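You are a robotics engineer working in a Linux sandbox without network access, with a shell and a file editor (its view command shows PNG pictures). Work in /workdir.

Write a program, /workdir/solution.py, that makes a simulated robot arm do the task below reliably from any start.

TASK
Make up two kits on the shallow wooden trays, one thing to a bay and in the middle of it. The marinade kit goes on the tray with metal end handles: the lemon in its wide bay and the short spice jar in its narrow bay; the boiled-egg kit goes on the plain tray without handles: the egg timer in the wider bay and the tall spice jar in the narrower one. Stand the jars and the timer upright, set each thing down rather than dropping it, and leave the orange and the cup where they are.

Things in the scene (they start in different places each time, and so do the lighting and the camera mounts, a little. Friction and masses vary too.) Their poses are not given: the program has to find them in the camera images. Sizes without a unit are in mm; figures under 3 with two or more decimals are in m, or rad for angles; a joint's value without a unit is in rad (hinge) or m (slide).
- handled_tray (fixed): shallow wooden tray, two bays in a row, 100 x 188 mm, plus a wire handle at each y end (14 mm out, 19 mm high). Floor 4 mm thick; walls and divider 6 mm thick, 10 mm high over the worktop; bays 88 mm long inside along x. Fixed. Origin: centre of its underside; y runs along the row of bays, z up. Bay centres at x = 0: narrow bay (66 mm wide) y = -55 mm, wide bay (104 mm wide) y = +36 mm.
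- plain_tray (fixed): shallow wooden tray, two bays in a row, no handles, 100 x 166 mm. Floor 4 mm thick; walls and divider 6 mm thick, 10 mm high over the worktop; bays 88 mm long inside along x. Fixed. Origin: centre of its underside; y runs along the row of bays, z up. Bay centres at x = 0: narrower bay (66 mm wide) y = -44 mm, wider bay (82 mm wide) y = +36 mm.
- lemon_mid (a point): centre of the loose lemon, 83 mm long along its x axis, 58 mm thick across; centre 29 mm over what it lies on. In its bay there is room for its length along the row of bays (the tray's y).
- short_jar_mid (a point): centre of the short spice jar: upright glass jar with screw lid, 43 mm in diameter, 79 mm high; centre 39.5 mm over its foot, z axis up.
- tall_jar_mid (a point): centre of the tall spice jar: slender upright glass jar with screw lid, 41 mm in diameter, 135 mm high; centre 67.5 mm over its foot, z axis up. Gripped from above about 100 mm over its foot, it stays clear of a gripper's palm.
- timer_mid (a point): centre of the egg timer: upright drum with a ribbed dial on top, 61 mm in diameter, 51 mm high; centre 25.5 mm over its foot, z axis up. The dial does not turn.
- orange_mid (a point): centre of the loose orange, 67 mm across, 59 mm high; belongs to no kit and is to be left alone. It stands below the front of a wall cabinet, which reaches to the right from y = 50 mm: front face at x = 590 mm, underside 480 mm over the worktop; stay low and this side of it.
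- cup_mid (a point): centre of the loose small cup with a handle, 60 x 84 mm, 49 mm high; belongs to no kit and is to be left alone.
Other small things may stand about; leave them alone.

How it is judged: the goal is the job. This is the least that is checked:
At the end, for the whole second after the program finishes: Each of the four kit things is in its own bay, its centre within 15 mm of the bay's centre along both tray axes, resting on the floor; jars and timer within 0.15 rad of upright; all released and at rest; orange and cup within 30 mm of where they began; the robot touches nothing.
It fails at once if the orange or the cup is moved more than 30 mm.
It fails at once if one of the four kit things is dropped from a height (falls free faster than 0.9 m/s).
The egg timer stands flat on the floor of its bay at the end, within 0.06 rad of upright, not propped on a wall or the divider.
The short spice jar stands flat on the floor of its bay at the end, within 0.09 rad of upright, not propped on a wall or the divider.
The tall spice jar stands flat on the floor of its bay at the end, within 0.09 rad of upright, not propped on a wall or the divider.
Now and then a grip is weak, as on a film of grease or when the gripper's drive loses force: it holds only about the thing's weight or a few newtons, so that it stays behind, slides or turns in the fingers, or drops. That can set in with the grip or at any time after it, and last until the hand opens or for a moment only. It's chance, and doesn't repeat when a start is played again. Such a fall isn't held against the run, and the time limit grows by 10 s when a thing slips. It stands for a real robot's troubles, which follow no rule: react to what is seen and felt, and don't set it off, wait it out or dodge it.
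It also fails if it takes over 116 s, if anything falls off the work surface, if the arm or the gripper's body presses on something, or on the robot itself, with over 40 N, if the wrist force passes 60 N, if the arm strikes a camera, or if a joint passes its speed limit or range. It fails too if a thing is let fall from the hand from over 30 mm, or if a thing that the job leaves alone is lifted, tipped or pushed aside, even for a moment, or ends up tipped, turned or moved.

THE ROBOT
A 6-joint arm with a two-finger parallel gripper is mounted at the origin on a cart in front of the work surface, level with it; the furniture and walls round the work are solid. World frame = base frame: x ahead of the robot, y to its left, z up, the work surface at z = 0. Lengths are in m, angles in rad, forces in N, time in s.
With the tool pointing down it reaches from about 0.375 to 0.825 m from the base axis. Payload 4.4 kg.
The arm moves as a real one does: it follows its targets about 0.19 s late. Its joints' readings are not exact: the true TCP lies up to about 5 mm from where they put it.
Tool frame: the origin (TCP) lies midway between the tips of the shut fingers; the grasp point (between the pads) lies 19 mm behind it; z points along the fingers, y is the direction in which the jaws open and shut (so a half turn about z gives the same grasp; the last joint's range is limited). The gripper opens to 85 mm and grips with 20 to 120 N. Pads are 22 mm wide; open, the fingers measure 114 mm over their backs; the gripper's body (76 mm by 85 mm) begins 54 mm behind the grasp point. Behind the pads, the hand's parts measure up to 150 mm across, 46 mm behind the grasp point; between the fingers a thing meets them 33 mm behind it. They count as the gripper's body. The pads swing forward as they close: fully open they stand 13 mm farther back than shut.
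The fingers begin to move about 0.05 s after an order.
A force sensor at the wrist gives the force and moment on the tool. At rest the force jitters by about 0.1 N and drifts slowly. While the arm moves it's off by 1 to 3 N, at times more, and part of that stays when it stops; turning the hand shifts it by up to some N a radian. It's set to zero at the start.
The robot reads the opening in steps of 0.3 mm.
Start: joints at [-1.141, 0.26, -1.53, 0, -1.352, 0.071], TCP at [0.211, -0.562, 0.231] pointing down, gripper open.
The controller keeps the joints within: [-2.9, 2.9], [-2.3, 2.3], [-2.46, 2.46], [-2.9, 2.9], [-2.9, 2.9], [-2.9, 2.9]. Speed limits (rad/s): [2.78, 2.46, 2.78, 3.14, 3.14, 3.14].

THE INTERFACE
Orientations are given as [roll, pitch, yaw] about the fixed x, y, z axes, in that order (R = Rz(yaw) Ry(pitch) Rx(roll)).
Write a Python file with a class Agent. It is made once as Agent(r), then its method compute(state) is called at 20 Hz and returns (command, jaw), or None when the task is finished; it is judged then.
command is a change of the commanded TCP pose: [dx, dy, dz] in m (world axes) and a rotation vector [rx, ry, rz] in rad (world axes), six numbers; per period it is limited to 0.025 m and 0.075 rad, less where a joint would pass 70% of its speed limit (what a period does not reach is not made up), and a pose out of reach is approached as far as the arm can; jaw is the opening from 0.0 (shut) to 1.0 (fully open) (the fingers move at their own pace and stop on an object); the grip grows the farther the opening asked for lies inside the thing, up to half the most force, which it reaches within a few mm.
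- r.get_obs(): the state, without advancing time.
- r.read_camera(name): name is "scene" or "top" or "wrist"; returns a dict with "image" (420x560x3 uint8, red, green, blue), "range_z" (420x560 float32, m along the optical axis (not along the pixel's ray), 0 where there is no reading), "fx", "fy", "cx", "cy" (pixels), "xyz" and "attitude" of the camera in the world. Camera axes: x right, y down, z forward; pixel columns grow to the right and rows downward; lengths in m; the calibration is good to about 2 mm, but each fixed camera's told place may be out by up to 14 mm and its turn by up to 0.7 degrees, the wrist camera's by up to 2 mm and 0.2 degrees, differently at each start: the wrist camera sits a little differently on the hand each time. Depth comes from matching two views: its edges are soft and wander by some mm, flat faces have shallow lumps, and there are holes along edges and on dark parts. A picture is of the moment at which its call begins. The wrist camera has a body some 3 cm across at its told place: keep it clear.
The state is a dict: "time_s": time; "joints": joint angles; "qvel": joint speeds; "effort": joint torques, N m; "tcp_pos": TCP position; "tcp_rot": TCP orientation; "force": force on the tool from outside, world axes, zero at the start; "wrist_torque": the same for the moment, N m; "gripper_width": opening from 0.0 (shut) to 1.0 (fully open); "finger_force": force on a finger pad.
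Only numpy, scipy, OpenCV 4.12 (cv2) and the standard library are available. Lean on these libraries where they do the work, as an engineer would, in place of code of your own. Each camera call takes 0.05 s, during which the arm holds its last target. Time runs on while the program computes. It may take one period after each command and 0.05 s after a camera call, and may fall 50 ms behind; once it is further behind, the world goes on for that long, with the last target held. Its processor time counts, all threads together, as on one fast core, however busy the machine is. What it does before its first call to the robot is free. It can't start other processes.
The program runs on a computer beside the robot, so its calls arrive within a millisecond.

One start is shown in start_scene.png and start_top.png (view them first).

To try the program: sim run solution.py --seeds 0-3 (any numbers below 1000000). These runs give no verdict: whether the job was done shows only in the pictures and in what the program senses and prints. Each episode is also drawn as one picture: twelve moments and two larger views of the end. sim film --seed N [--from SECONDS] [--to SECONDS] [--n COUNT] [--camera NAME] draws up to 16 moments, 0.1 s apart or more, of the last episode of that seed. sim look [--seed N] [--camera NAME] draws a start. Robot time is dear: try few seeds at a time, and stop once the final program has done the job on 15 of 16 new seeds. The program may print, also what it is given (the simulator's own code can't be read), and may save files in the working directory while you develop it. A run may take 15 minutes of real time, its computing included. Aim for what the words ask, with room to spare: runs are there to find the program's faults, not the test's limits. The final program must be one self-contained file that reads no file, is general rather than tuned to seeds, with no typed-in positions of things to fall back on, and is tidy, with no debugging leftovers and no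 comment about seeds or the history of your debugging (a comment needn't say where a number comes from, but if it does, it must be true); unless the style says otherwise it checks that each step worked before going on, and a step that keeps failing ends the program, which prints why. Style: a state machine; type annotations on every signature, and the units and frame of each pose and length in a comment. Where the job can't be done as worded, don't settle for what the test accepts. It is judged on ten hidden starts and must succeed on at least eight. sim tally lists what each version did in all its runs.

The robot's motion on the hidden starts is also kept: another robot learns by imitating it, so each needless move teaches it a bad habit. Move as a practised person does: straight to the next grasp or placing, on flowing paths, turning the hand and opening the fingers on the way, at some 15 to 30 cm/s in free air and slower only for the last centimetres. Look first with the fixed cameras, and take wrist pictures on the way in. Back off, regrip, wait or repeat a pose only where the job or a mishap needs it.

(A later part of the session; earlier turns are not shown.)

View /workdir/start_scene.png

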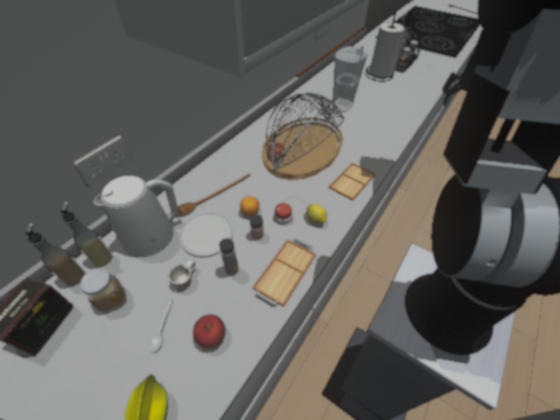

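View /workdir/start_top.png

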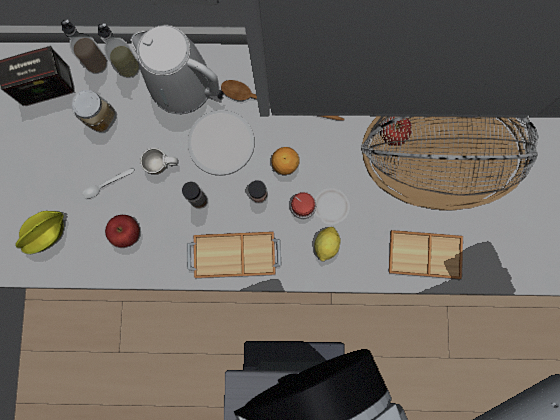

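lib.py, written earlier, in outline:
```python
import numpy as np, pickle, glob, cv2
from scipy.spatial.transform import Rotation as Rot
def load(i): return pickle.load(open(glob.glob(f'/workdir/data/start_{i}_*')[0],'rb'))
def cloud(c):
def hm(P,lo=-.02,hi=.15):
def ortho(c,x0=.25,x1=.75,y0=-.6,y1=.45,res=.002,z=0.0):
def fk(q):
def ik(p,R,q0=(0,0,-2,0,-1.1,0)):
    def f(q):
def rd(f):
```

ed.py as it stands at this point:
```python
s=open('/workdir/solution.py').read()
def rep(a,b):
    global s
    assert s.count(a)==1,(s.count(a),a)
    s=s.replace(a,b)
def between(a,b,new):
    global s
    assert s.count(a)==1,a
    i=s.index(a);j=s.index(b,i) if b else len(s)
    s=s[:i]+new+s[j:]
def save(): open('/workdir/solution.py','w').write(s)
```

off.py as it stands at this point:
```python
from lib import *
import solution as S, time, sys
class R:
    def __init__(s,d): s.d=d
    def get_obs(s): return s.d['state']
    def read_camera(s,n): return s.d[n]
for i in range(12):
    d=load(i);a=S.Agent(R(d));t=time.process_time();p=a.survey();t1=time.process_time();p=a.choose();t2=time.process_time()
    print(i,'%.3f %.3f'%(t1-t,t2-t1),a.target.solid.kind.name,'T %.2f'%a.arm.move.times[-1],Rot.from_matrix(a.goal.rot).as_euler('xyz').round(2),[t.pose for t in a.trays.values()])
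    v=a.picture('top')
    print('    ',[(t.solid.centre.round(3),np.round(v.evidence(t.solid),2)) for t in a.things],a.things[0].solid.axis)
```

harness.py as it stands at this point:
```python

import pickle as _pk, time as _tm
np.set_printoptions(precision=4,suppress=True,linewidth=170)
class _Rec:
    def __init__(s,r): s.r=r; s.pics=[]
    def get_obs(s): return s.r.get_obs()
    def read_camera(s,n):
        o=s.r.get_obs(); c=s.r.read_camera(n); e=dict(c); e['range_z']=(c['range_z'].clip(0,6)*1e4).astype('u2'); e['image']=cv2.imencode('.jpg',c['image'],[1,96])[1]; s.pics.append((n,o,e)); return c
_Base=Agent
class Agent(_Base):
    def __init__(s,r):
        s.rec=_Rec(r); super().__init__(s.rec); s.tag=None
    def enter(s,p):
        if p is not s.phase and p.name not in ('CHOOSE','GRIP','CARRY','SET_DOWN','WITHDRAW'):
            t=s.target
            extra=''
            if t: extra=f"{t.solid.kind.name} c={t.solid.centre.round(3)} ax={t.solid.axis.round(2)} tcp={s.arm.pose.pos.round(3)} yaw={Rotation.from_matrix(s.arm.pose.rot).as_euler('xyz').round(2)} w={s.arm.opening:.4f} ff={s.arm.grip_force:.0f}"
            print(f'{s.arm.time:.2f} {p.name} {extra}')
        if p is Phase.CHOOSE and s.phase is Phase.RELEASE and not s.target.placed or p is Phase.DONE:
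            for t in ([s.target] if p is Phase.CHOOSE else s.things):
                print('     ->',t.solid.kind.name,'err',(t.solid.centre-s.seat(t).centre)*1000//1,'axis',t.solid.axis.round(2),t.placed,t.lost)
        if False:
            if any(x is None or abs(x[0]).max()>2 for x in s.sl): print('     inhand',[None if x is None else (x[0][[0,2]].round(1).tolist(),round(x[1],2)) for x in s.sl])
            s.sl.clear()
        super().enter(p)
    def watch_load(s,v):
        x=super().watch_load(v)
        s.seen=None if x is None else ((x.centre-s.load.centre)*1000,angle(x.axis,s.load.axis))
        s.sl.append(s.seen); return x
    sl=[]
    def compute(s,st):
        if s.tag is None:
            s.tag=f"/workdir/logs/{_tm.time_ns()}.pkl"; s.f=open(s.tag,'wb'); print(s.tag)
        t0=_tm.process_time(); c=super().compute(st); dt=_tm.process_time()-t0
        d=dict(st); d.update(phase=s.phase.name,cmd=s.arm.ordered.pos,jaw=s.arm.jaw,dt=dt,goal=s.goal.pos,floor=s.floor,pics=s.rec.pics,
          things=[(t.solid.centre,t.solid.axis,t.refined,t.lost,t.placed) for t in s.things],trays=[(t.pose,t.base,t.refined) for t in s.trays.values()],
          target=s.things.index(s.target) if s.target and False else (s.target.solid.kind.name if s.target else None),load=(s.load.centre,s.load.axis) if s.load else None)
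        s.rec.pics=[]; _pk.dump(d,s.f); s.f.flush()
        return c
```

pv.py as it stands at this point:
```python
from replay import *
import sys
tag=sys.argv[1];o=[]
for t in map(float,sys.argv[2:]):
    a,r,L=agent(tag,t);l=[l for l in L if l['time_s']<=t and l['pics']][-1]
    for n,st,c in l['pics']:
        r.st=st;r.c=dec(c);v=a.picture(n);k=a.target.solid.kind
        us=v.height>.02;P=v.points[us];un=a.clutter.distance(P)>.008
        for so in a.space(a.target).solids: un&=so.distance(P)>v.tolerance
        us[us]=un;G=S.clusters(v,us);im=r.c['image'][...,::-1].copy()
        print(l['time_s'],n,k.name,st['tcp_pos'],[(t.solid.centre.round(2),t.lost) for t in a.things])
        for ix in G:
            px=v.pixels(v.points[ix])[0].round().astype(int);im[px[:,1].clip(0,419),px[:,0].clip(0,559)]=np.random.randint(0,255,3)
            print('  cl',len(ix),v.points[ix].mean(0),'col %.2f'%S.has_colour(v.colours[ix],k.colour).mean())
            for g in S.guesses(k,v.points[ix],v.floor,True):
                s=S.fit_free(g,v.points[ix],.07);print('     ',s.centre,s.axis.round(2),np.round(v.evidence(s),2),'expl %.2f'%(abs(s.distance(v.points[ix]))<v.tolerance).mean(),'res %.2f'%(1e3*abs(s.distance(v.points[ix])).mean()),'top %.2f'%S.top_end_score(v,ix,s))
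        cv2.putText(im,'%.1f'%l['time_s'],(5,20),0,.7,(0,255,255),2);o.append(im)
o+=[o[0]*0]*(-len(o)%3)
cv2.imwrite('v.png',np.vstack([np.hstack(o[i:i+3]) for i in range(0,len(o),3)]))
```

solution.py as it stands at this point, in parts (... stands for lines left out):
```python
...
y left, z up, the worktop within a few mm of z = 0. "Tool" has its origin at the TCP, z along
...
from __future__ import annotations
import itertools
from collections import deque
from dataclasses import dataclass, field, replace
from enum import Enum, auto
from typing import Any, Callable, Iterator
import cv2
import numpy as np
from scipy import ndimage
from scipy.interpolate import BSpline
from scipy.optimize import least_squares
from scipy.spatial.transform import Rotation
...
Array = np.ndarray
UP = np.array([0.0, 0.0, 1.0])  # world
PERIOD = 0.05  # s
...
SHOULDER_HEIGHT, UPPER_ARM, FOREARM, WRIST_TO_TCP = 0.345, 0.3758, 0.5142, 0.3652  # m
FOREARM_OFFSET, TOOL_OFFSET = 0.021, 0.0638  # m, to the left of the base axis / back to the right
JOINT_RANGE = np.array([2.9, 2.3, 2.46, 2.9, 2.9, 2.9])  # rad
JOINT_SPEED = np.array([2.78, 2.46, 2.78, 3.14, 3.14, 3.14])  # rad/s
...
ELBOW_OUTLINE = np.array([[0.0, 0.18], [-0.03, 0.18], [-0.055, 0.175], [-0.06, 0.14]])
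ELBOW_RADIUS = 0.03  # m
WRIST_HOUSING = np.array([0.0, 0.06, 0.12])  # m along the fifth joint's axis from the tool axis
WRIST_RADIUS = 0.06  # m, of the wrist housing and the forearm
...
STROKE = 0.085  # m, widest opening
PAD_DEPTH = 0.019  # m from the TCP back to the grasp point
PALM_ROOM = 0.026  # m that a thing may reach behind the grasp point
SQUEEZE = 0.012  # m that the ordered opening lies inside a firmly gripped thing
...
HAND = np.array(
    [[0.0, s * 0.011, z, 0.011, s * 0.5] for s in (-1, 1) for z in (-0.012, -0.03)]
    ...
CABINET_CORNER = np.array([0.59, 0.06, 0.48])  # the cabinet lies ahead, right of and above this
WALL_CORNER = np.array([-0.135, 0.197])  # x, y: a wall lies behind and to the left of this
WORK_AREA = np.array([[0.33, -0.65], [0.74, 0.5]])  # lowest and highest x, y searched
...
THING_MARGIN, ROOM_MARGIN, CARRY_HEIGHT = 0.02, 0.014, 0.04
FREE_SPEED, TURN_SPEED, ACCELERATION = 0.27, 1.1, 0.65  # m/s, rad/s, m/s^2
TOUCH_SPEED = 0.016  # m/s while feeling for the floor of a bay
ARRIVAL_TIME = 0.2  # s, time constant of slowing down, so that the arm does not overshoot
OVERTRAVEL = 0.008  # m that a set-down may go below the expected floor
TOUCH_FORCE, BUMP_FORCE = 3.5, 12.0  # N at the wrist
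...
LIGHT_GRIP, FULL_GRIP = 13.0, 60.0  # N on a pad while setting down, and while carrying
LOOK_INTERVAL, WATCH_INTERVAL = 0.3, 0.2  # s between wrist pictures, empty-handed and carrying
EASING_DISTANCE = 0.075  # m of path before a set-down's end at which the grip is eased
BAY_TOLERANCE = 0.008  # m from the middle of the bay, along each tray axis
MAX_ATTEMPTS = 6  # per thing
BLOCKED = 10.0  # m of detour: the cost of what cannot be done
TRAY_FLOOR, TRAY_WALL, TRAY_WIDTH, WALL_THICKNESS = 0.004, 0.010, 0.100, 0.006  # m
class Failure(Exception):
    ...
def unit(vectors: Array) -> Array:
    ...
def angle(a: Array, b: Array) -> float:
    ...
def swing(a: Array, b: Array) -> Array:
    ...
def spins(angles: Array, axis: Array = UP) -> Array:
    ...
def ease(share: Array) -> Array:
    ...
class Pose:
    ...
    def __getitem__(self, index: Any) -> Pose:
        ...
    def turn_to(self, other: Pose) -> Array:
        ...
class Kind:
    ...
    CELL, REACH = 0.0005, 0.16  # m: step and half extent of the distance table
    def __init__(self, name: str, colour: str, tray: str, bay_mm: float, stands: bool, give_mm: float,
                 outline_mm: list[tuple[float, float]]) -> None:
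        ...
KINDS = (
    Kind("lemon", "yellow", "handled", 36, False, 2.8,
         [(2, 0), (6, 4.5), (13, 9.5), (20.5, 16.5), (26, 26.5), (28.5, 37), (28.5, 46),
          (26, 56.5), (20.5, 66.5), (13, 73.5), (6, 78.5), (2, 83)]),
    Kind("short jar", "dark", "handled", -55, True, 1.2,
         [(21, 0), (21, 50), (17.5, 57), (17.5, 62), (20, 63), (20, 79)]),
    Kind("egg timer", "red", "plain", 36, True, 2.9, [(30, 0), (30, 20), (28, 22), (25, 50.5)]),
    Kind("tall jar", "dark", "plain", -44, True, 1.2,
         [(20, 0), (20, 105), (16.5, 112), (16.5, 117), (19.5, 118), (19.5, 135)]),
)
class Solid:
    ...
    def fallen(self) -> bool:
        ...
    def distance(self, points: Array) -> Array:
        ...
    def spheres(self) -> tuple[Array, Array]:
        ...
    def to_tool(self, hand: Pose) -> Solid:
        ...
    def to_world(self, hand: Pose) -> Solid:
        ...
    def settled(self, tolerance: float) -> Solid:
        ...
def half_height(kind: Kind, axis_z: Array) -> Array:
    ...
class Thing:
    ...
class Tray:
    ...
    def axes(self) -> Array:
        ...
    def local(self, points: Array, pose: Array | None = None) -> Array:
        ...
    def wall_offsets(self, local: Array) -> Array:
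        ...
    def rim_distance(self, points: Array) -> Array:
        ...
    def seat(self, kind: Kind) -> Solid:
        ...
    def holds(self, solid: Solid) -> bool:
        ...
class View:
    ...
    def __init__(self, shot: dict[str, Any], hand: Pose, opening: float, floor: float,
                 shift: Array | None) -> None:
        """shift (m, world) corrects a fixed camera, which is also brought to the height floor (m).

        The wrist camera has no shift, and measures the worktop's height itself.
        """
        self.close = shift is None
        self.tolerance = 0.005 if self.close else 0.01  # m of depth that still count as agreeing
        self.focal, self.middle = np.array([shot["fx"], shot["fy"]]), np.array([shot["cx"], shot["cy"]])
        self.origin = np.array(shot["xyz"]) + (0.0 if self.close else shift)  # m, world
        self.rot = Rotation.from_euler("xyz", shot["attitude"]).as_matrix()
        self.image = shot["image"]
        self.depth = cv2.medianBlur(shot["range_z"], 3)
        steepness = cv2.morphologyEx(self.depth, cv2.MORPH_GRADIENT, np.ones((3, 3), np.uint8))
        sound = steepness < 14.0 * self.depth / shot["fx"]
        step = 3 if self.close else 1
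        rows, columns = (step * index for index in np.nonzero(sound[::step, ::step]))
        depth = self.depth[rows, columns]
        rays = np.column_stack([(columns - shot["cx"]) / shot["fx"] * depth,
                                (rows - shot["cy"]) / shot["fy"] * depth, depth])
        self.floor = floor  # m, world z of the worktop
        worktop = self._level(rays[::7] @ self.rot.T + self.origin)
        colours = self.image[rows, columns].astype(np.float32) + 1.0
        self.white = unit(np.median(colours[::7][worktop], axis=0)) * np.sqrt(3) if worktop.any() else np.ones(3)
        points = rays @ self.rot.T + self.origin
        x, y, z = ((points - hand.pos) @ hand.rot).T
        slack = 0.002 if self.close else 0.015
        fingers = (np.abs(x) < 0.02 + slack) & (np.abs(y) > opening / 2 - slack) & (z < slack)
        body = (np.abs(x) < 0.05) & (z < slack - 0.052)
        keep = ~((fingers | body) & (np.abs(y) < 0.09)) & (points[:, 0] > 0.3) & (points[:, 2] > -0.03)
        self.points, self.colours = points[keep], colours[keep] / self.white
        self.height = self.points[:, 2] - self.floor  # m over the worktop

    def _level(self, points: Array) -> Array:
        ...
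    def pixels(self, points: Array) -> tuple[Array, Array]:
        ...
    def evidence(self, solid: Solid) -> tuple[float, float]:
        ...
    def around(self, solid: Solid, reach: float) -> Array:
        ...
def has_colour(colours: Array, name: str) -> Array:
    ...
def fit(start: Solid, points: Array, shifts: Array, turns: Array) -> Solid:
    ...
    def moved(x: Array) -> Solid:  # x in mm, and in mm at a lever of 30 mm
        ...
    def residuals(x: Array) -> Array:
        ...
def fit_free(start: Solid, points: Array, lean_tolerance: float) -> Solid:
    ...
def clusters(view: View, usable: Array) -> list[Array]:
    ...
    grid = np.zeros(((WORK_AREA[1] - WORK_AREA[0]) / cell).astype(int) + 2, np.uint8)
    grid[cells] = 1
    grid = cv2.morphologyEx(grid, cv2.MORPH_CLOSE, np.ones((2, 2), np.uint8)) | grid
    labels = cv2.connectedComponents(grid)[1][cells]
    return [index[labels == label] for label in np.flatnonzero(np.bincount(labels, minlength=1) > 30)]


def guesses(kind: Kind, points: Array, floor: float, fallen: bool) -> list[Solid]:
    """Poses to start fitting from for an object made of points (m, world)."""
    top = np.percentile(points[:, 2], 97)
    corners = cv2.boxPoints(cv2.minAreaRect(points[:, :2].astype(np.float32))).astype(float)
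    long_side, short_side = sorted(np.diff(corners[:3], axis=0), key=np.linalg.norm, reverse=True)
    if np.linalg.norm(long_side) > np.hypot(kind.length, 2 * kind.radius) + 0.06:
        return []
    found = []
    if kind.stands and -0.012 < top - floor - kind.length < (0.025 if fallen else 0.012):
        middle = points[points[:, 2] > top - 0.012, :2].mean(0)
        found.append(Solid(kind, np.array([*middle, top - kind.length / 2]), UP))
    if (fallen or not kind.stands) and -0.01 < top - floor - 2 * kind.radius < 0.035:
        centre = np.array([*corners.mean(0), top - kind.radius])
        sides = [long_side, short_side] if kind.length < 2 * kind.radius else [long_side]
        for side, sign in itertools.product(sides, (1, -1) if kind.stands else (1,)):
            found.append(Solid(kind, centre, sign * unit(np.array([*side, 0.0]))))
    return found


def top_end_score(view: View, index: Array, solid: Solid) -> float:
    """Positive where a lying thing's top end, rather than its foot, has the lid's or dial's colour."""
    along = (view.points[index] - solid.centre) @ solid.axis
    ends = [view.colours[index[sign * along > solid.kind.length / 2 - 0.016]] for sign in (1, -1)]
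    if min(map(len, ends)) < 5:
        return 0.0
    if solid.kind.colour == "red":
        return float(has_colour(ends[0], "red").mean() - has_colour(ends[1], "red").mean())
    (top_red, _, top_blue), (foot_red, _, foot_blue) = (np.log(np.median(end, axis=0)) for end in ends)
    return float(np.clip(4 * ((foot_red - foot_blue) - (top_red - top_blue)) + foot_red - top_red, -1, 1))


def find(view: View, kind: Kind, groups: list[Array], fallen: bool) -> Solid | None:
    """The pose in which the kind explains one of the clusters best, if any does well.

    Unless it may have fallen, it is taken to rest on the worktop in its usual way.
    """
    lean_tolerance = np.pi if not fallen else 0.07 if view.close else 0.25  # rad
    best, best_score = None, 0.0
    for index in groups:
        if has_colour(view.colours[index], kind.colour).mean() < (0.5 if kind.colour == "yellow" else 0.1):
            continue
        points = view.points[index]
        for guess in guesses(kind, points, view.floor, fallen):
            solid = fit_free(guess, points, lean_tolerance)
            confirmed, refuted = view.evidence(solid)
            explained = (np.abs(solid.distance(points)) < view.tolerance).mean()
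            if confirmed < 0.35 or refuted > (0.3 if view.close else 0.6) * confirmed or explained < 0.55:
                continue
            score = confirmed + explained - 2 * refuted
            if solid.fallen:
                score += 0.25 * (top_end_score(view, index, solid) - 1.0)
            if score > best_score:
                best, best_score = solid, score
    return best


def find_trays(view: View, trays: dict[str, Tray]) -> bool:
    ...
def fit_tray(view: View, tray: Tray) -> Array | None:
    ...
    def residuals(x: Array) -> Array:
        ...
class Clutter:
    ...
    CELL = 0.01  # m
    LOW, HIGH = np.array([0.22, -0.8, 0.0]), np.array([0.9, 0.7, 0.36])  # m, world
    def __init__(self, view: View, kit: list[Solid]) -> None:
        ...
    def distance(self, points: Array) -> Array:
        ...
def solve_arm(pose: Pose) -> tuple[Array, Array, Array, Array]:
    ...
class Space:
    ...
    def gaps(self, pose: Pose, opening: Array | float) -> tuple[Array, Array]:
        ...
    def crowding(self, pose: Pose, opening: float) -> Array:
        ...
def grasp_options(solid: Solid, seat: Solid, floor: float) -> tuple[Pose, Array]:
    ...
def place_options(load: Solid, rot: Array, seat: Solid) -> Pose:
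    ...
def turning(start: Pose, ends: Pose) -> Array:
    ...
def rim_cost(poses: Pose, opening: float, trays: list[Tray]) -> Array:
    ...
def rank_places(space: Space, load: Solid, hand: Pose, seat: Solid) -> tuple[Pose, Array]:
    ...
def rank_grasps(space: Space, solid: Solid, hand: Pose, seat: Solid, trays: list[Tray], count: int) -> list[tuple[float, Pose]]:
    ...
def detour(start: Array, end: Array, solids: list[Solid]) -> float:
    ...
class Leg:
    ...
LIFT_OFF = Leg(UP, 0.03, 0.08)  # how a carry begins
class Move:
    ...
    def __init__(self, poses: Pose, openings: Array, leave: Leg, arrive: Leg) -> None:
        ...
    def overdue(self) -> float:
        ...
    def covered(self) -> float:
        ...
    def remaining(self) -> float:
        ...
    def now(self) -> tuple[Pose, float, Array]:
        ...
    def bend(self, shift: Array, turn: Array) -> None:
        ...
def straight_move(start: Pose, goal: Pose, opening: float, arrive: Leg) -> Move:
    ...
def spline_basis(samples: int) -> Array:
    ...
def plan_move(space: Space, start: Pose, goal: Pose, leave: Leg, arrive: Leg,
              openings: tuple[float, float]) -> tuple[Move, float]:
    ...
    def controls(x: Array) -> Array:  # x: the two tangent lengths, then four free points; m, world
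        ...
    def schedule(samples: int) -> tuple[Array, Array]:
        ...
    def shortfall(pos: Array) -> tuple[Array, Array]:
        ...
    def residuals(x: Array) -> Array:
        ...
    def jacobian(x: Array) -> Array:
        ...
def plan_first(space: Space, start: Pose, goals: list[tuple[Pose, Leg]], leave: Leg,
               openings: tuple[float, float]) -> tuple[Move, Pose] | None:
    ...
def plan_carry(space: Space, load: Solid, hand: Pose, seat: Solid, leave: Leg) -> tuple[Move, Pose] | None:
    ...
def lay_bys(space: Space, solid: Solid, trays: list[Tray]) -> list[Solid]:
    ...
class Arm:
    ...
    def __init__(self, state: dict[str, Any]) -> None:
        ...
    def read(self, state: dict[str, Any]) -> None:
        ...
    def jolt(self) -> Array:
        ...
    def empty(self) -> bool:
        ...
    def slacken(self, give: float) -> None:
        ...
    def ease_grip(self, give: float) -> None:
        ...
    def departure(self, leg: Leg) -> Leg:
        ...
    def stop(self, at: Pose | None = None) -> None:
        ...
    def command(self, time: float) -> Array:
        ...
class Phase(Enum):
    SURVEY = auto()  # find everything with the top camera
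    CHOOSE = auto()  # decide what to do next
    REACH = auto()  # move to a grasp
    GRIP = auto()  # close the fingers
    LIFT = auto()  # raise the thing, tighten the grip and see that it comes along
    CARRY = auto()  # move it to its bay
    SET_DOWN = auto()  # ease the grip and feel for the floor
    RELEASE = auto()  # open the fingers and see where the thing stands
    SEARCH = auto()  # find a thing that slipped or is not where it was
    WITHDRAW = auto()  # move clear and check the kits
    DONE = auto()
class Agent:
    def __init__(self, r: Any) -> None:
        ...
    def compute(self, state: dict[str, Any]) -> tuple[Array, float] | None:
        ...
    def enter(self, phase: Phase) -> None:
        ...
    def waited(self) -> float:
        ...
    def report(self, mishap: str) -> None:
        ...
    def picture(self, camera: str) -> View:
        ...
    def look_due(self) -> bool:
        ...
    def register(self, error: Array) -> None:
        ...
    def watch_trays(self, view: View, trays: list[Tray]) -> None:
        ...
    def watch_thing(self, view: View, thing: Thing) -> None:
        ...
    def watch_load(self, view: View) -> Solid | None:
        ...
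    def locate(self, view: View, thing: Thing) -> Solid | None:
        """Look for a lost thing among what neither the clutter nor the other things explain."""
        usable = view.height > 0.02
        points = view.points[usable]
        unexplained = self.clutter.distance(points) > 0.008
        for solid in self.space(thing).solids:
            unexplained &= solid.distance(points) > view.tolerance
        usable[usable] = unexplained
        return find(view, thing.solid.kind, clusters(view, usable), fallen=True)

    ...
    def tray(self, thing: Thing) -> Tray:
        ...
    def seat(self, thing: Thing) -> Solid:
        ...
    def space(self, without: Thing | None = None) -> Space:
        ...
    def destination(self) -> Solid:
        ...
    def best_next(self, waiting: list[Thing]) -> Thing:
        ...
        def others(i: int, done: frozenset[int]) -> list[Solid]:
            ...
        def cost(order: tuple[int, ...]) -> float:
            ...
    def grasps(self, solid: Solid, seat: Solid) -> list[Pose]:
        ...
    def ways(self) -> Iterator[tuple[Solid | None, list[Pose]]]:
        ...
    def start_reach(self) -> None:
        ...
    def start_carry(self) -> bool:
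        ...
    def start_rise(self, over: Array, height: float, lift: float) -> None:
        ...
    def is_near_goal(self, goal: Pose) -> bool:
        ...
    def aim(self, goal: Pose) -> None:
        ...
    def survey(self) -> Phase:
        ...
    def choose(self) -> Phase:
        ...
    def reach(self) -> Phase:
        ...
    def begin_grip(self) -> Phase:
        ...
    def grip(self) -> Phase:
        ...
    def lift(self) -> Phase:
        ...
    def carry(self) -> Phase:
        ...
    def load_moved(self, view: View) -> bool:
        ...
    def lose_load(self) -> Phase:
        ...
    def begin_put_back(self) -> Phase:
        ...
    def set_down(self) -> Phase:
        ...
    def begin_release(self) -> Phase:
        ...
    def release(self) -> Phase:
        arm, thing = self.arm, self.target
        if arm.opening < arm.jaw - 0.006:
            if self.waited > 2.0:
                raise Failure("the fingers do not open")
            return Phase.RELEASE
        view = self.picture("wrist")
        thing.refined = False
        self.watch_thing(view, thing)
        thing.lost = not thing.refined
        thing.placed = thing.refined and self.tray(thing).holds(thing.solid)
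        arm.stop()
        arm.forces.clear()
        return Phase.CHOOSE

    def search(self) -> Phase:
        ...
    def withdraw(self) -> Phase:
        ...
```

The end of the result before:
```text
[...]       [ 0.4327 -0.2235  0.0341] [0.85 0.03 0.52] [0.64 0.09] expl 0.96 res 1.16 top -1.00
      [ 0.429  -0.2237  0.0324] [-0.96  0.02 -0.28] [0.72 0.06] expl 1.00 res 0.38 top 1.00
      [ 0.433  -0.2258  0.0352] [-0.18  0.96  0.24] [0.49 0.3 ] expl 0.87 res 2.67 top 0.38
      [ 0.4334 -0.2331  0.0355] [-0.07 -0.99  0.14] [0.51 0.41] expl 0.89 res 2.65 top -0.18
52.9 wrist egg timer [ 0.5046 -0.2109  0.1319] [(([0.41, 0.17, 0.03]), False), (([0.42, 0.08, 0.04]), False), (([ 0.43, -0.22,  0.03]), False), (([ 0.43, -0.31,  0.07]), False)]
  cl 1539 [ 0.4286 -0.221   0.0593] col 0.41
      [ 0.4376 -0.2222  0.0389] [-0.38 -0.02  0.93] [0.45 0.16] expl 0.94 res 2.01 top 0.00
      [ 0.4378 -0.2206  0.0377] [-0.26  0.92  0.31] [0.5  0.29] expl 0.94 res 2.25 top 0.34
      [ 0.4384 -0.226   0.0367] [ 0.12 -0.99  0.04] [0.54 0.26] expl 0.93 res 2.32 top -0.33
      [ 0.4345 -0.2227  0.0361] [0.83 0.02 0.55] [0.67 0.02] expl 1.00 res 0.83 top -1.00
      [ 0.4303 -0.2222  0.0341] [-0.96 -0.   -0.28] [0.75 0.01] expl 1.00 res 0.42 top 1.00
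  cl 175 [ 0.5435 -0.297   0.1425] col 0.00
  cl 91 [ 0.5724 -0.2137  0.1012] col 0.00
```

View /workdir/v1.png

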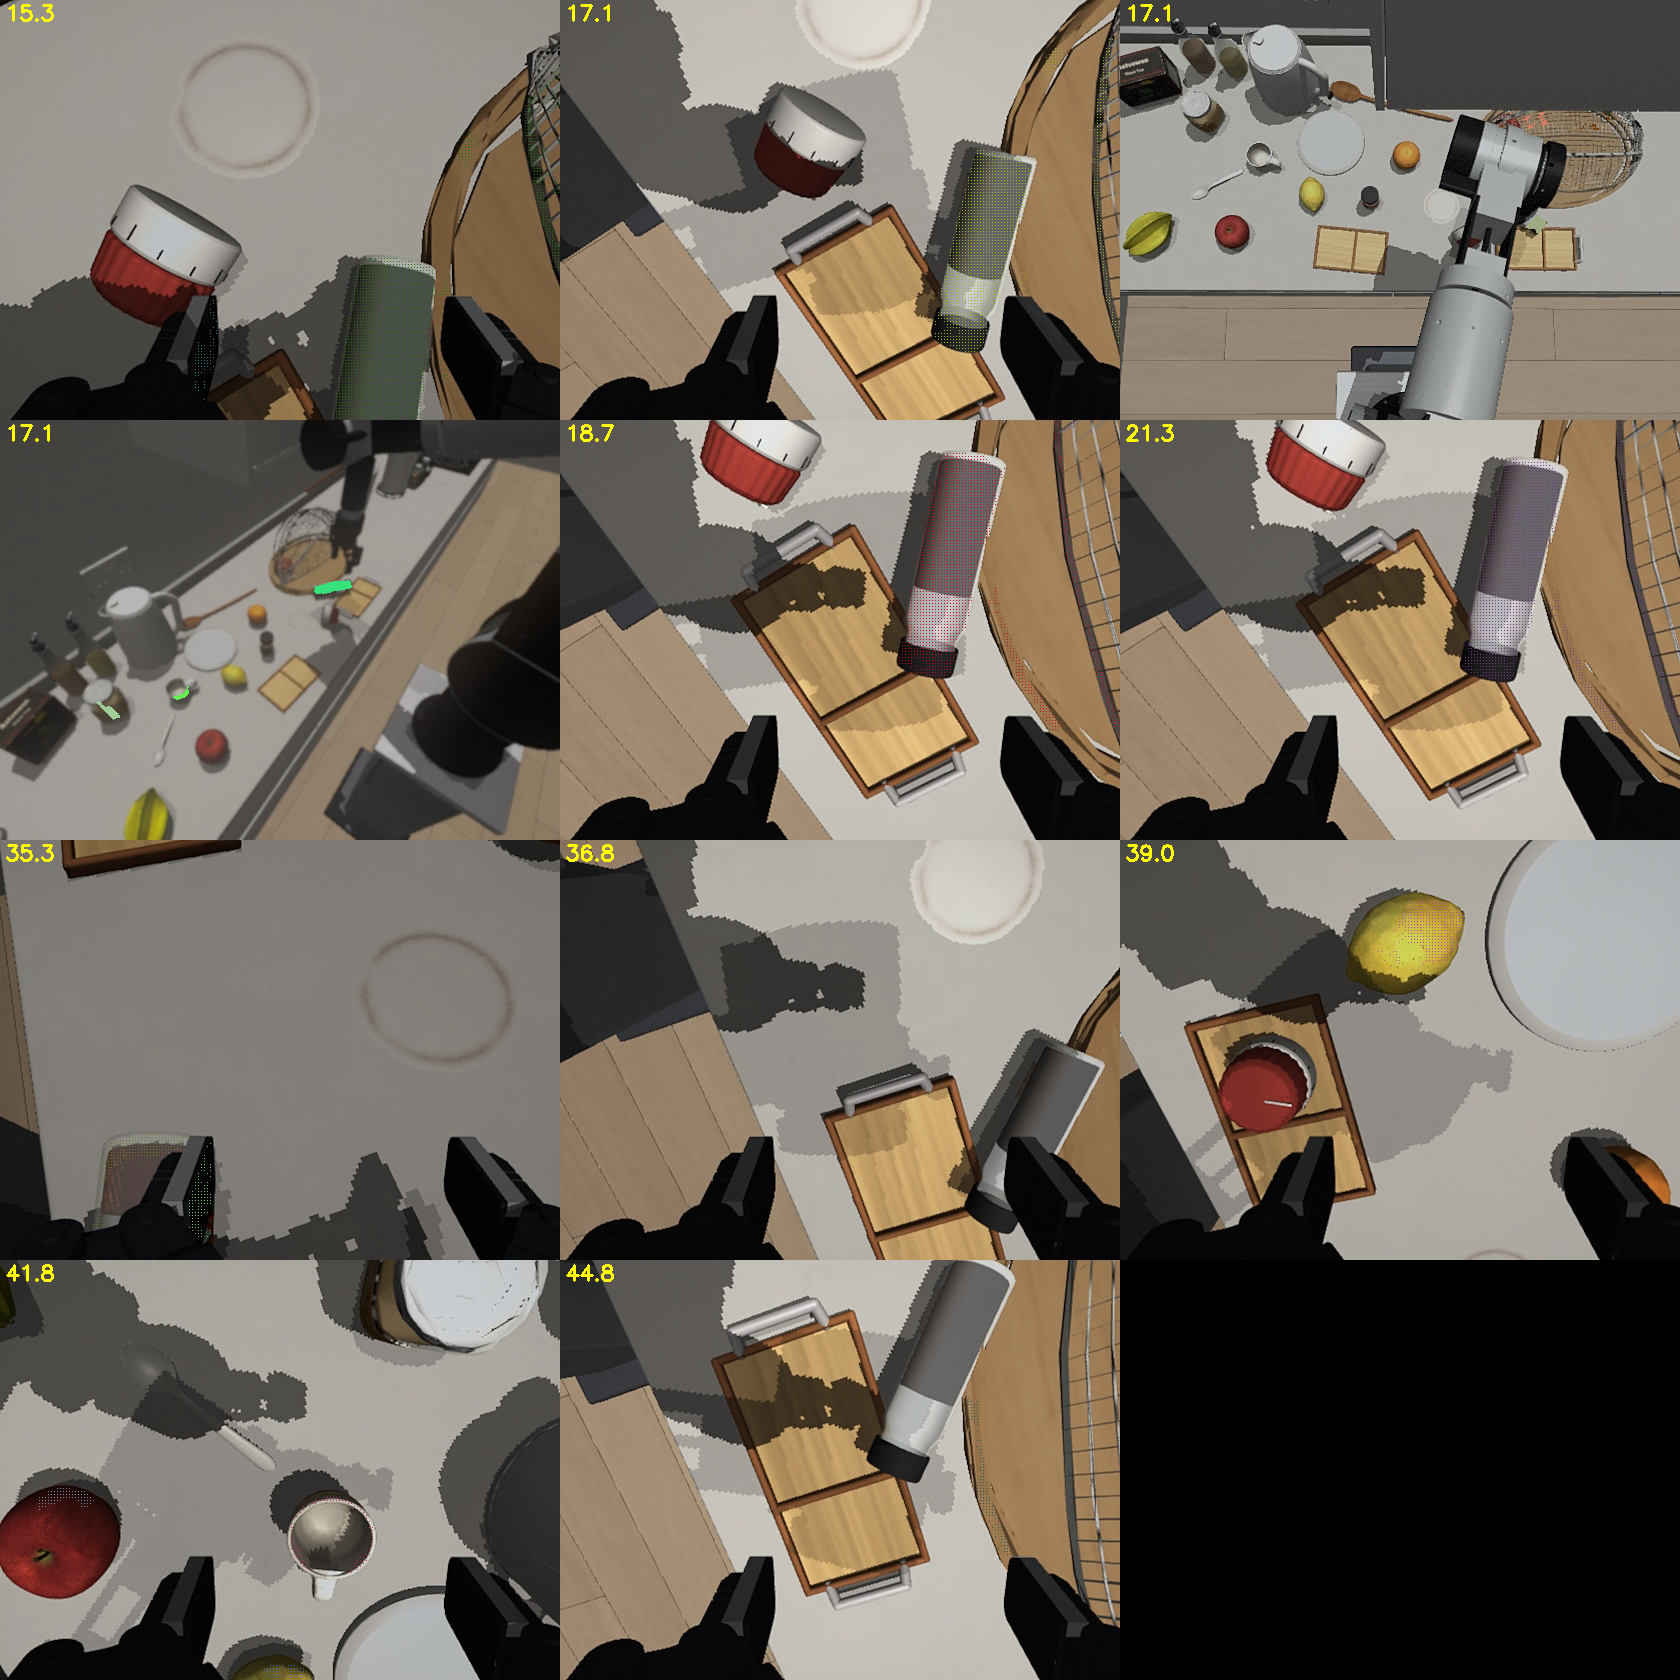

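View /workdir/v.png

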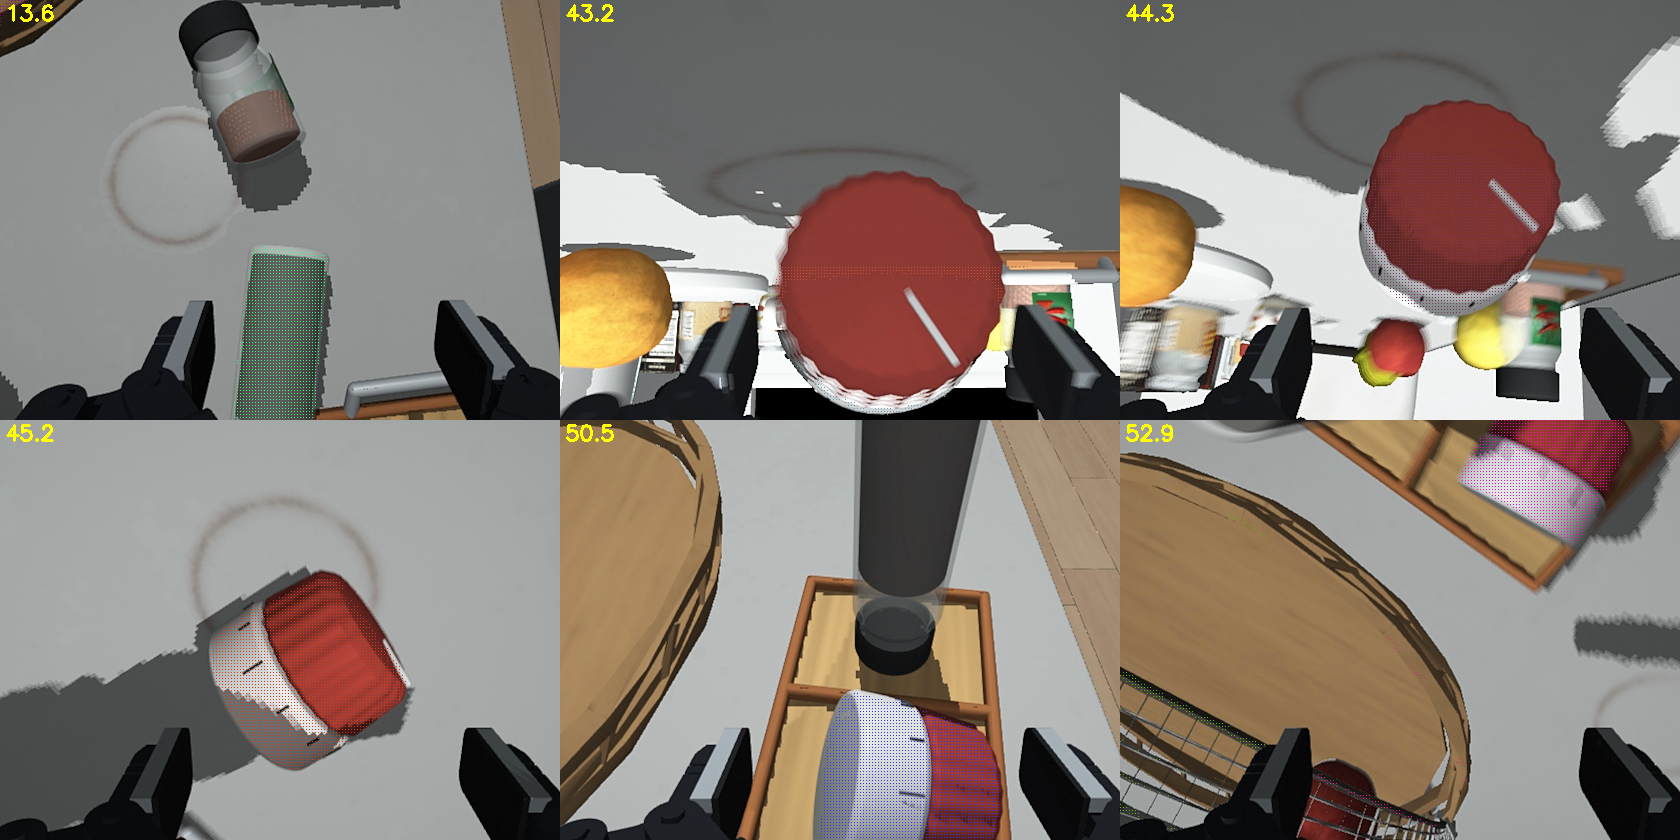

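```bash
cd /workdir; python3 - <<'E'
from lib import *
L=rd('64472');o=[]
for l in L:
    if 34.3<l['time_s']<37:
        for n,st,c in l['pics']:
            im=dec(c)['image'][...,::-1].copy();cv2.putText(im,'%.1f'%l['time_s'],(5,20),0,.7,(0,255,255),2);o.append(im)
o=o[:4]+o[-5:]
cv2.imwrite('v.png',np.vstack([np.hstack(o[i:i+3]) for i in range(0,9,3)]))
E
```

View /workdir/v.png

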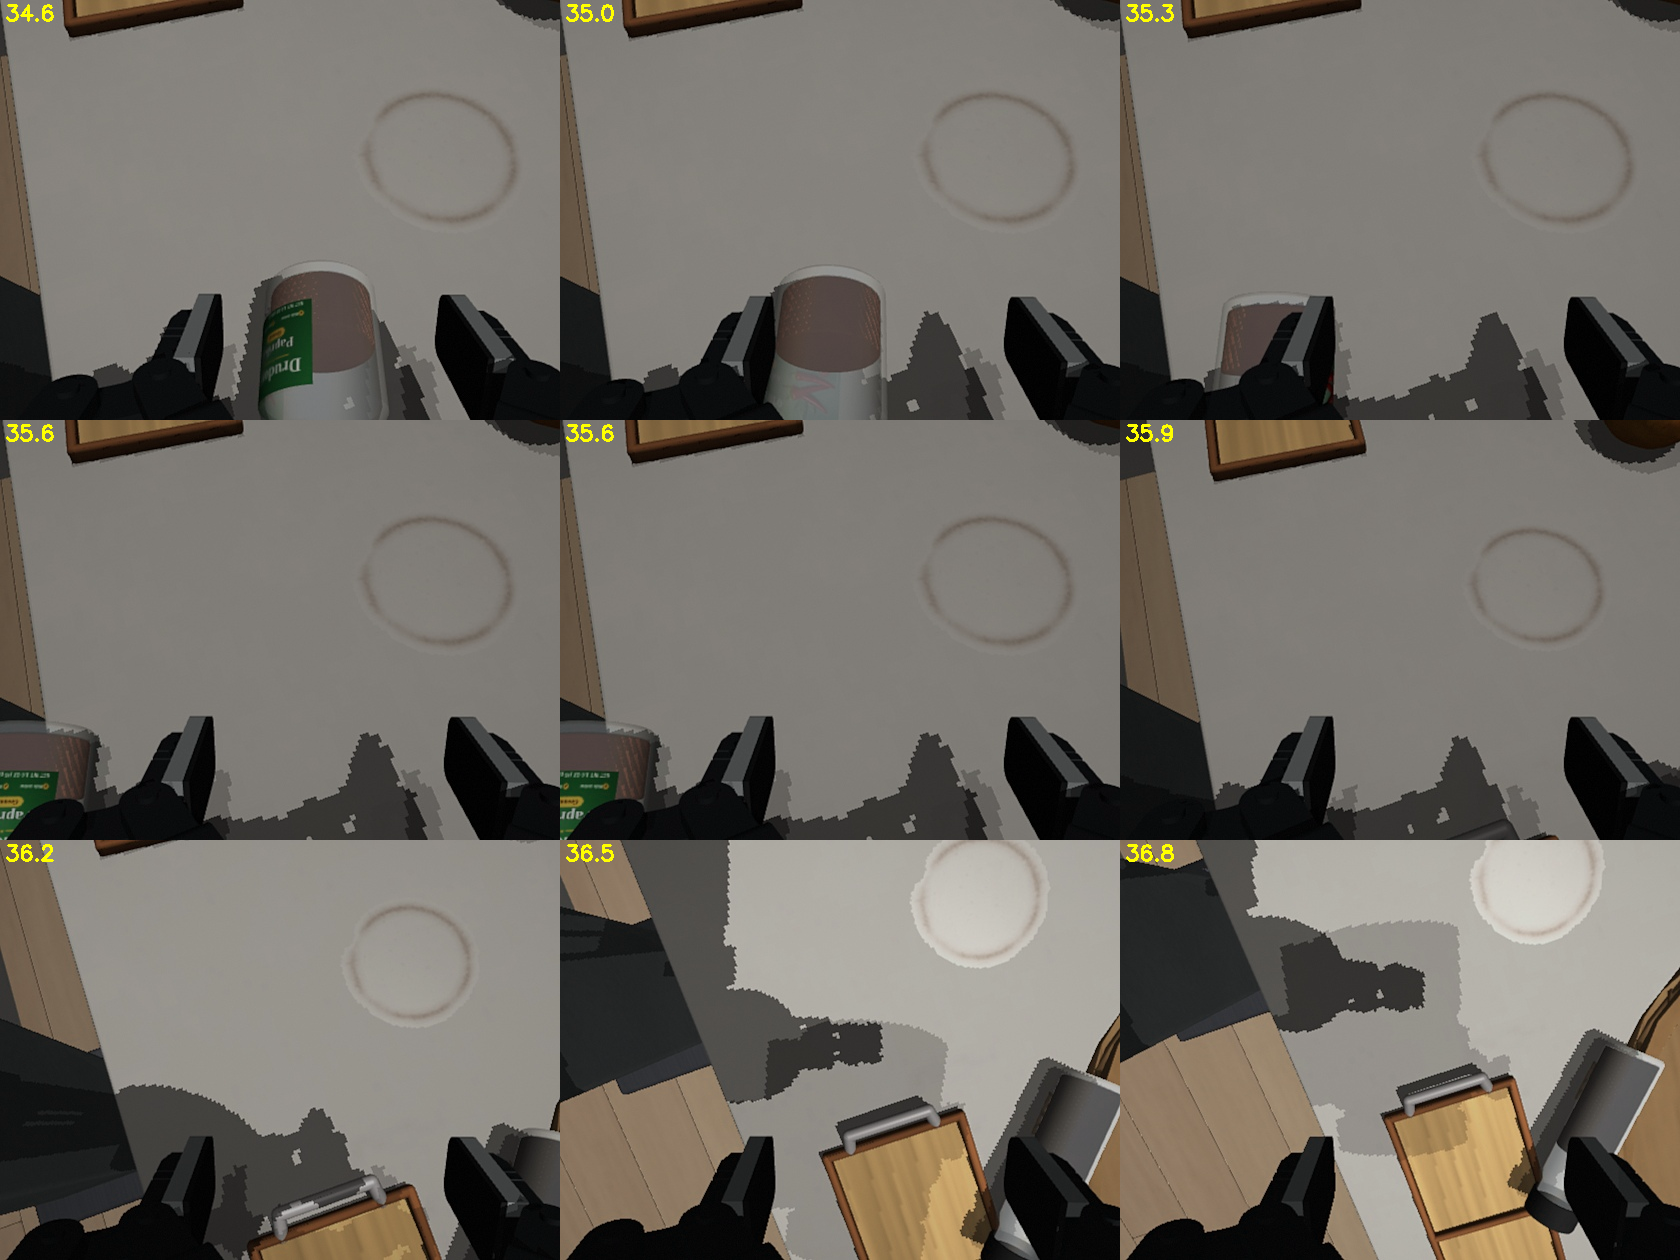

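```bash
cd /workdir; python3 - <<'E'
from ed import *
rep("slack = 0.002 if self.close else 0.015","slack = 0.004 if self.close else 0.02")
between("def guesses(","def top_end_score(",'''def guesses(kind: Kind, points: Array, floor: float, fallen: bool) -> list[Solid]:
    """Poses to start fitting from for an object made of points (m, world)."""
    found = []
    top = np.percentile(points[:, 2], 97)
    if kind.stands and -0.012 < top - floor - kind.length < (0.025 if fallen else 0.012):
        middle = points[points[:, 2] > top - 0.012, :2].mean(0)
        found.append(Solid(kind, np.array([*middle, top - kind.length / 2]), UP))
    top = np.percentile(points[:, 2], 70)
    if (fallen or not kind.stands) and -0.016 < top - floor - 2 * kind.radius < 0.03:
        middle = np.median(points[:, :2], axis=0)
        offsets = points[:, :2] - middle
        offsets = offsets[np.linalg.norm(offsets, axis=1) < kind.length / 2 + kind.radius]
        short_side, long_side = np.linalg.eigh(offsets.T @ offsets)[1].T
        sides = [long_side, short_side] if kind.length < 2 * kind.radius else [long_side]
        for side, sign in itertools.product(sides, (1, -1) if kind.stands else (1,)):
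            found.append(Solid(kind, np.array([*middle, top - 0.9 * kind.radius]), sign * np.array([*side, 0.0])))
    return found


''')
rep('''    """Positive where a lying thing's top end, rather than its foot, has the lid's or dial's colour."""
    along = (view.points[index] - solid.centre) @ solid.axis
''','''    """Positive if the top end, not the foot, has the lid's or dial's colour; zero if an end is hidden."""
    index = index[np.abs(solid.distance(view.points[index])) < view.tolerance]
    along = (view.points[index] - solid.centre) @ solid.axis
''')
between("            explained = (np.abs(","            if score > best_score:",'''            misfit = np.minimum(np.abs(solid.distance(points)) / view.tolerance, 1.0).mean()
            foot = solid.centre[2] - half_height(kind, solid.axis[2]) - view.floor  # m over the worktop
            if confirmed < 0.4 or refuted > (0.6 if not fallen else 0.3) * confirmed or misfit > 0.55 or abs(foot) > 0.016:
                continue
            score = 2.0 + confirmed - refuted - 2.0 * misfit
            if solid.fallen:
                way_round = top_end_score(view, index, solid)
                if view.close and way_round < 0.2:
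                    continue
                score += 0.1 * (way_round - 1.0)
            elif fallen and kind.stands and view.close and misfit > 0.25:
                continue
''')
rep('''        unexplained = self.clutter.distance(points) > 0.008
        for solid in self.space(thing).solids:
            unexplained &= solid.distance(points) > view.tolerance
''','''        unexplained = self.clutter.distance(points) > 2 * view.tolerance
        for solid in self.space(thing).solids:
            unexplained &= solid.distance(points) > 1.5 * view.tolerance
''')
rep('''        thing.lost = not thing.refined
        thing.placed = thing.refined and self.tray(thing).holds(thing.solid)
''','''        leaning = thing.solid.kind.stands and angle(thing.solid.axis, UP) > 0.1
        thing.lost = leaning or not thing.refined  # a leaning thing needs a better look
        thing.placed = not thing.lost and self.tray(thing).holds(thing.solid)
''')
save()
h=open('harness.py').read()
h=h.replace("e['range_z']=(c['range_z'].clip(0,6)*1e4).astype('u2');","e['range_z']=(c['range_z'].clip(0,6)*1e4).astype('u2');")
h=h.replace("s.rec.pics=[]; _pk.dump(d,s.f); s.f.flush()","""s.rec.pics=[]
        if s.f.tell()>6e7: s.n=getattr(s,'n',0)+1; s.f=open(s.tag+str(s.n),'wb')
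        _pk.dump(d,s.f); s.f.flush()""")
open('harness.py','w').write(h)
l=open('lib.py').read()
l+='''
def rd(tag):
    L=[]
    for n in sorted(glob.glob(f'/workdir/logs/*{tag}*')):
        f=open(n,'rb')
        try:
            while 1: L.append(pickle.load(f))
        except Exception: pass
    return L
'''
open('lib.py','w').write(l)
p=open('pv.py').read().replace(">.008",">2*v.tolerance").replace("so.distance(P)>v.tolerance","so.distance(P)>1.5*v.tolerance")
p=p.replace("        for ix in G:","        f=a.locate(v,a.target);print('  FOUND',f and (f.centre,f.axis))\n        for ix in G:")
open('pv.py','w').write(p)
E
OMP_NUM_THREADS=1 python3 off.py | grep -v '^ ' | cut -c1-70;  python3 pv.py 64472 15.5 17.2 19 21.5 37 39 42 | grep -E 'FOUND|wrist|top |scene' | grep -v '^   ' | cut -c1-90;python3 pv.py 31840 13.9 43.3 44.5 45.5 50.7 53 | grep -E 'FOUND'; python3 pv.py 39041 7.1 20.3 28.9 | grep FOUND;  python3 pv.py 37822 7.8 20.4 33.6 | grep FOUND
```

```text
0 0.131 0.177 short jar T 2.98 [ 3.14  0.   -1.05] [array([ 0.414 , -0
1 0.109 0.171 tall jar T 3.26 [ 3.14 -0.12 -1.05] [array([ 0.4336,  0.
2 0.110 0.170 tall jar T 2.92 [ 3.14  0.   -1.05] [array([ 0.4225,  0.
3 0.103 0.179 lemon T 2.91 [ 3.14  0.   -0.18] [array([ 0.4152, -0.282
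4 0.112 0.174 tall jar T 2.97 [ 3.14  0.   -1.05] [array([ 0.4057, -0.
5 0.114 0.167 egg timer T 2.99 [ 3.14  0.   -1.05] [array([ 0.4237,  0
6 0.101 0.189 short jar T 3.31 [ 3.14  0.   -0.26] [array([ 0.4132,  0
7 0.111 0.168 short jar T 2.91 [ 3.14  0.   -1.05] [array([ 0.4102, -0
8 0.110 0.171 lemon T 2.97 [ 3.14  0.   -0.55] [array([ 0.442 , -0.255
9 0.119 0.181 lemon T 2.89 [ 3.14  0.   -0.34] [array([0.4188, 0.1536,
10 0.122 0.184 egg timer T 2.99 [ 3.14  0.   -0.79] [array([ 0.4277,  
11 0.133 0.196 egg timer T 2.97 [ 3.14  0.   -0.52] [array([ 0.4081,  
15.3 wrist tall jar [ 0.5063 -0.1953  0.0949] [(array([0.55, 0.21, 0.03]), False), (array(
  FOUND None
17.1 wrist tall jar [ 0.4721 -0.187   0.1838] [(array([0.55, 0.21, 0.03]), False), (array(
  FOUND (array([ 0.5191, -0.2614,  0.0298]), array([-0.6652, -0.7426,  0.0777]))
17.1 top tall jar [ 0.472  -0.1869  0.1837] [(array([0.55, 0.21, 0.03]), False), (array([0
  FOUND None
17.1 scene tall jar [ 0.472  -0.1868  0.1836] [(array([0.55, 0.21, 0.03]), False), (array(
  FOUND (array([ 0.5213, -0.2579,  0.0284]), array([ 0.6246,  0.776 , -0.0872]))
18.7167 wrist tall jar [ 0.459  -0.2603  0.1834] [(array([0.55, 0.21, 0.03]), False), (arr
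  FOUND (array([ 0.5186, -0.2622,  0.0298]), array([-0.664 , -0.7436,  0.0779]))
21.2583 wrist tall jar [ 0.4588 -0.2562  0.1856] [(array([0.55, 0.21, 0.03]), False), (arr
  FOUND (array([ 0.5188, -0.2619,  0.0298]), array([-0.6644, -0.7433,  0.0773]))
36.775 wrist short jar [ 0.4294 -0.1527  0.1834] [(array([0.55, 0.22, 0.03]), False), (arr
  FOUND None
39.0 wrist short jar [0.5494 0.1634 0.1935] [(array([0.55, 0.22, 0.03]), False), (array([ 
  FOUND None
41.8083 wrist short jar [0.646  0.4041 0.195 ] [(array([0.55, 0.22, 0.03]), False), (array
  FOUND None
  FOUND None
  FOUND None
  FOUND None
  FOUND (array([ 0.5101, -0.0857,  0.0306]), array([ 0.0612, -0.994 , -0.091 ]))
  FOUND (array([ 0.429 , -0.2237,  0.0324]), array([-0.9612,  0.0177, -0.2754]))
  FOUND (array([ 0.4303, -0.2222,  0.0341]), array([-0.9613, -0.001 , -0.2754]))
  FOUND None
  FOUND (array([ 0.5307, -0.1394,  0.0239]), array([ 0.3209,  0.9471, -0.0089]))
  FOUND (array([ 0.4464, -0.0593,  0.0217]), array([-0.0037,  1.    , -0.0074]))
  FOUND None
  FOUND None
  FOUND (array([ 0.427 , -0.0656,  0.0238]), array([-0.2519, -0.9678, -0.0017]))
```

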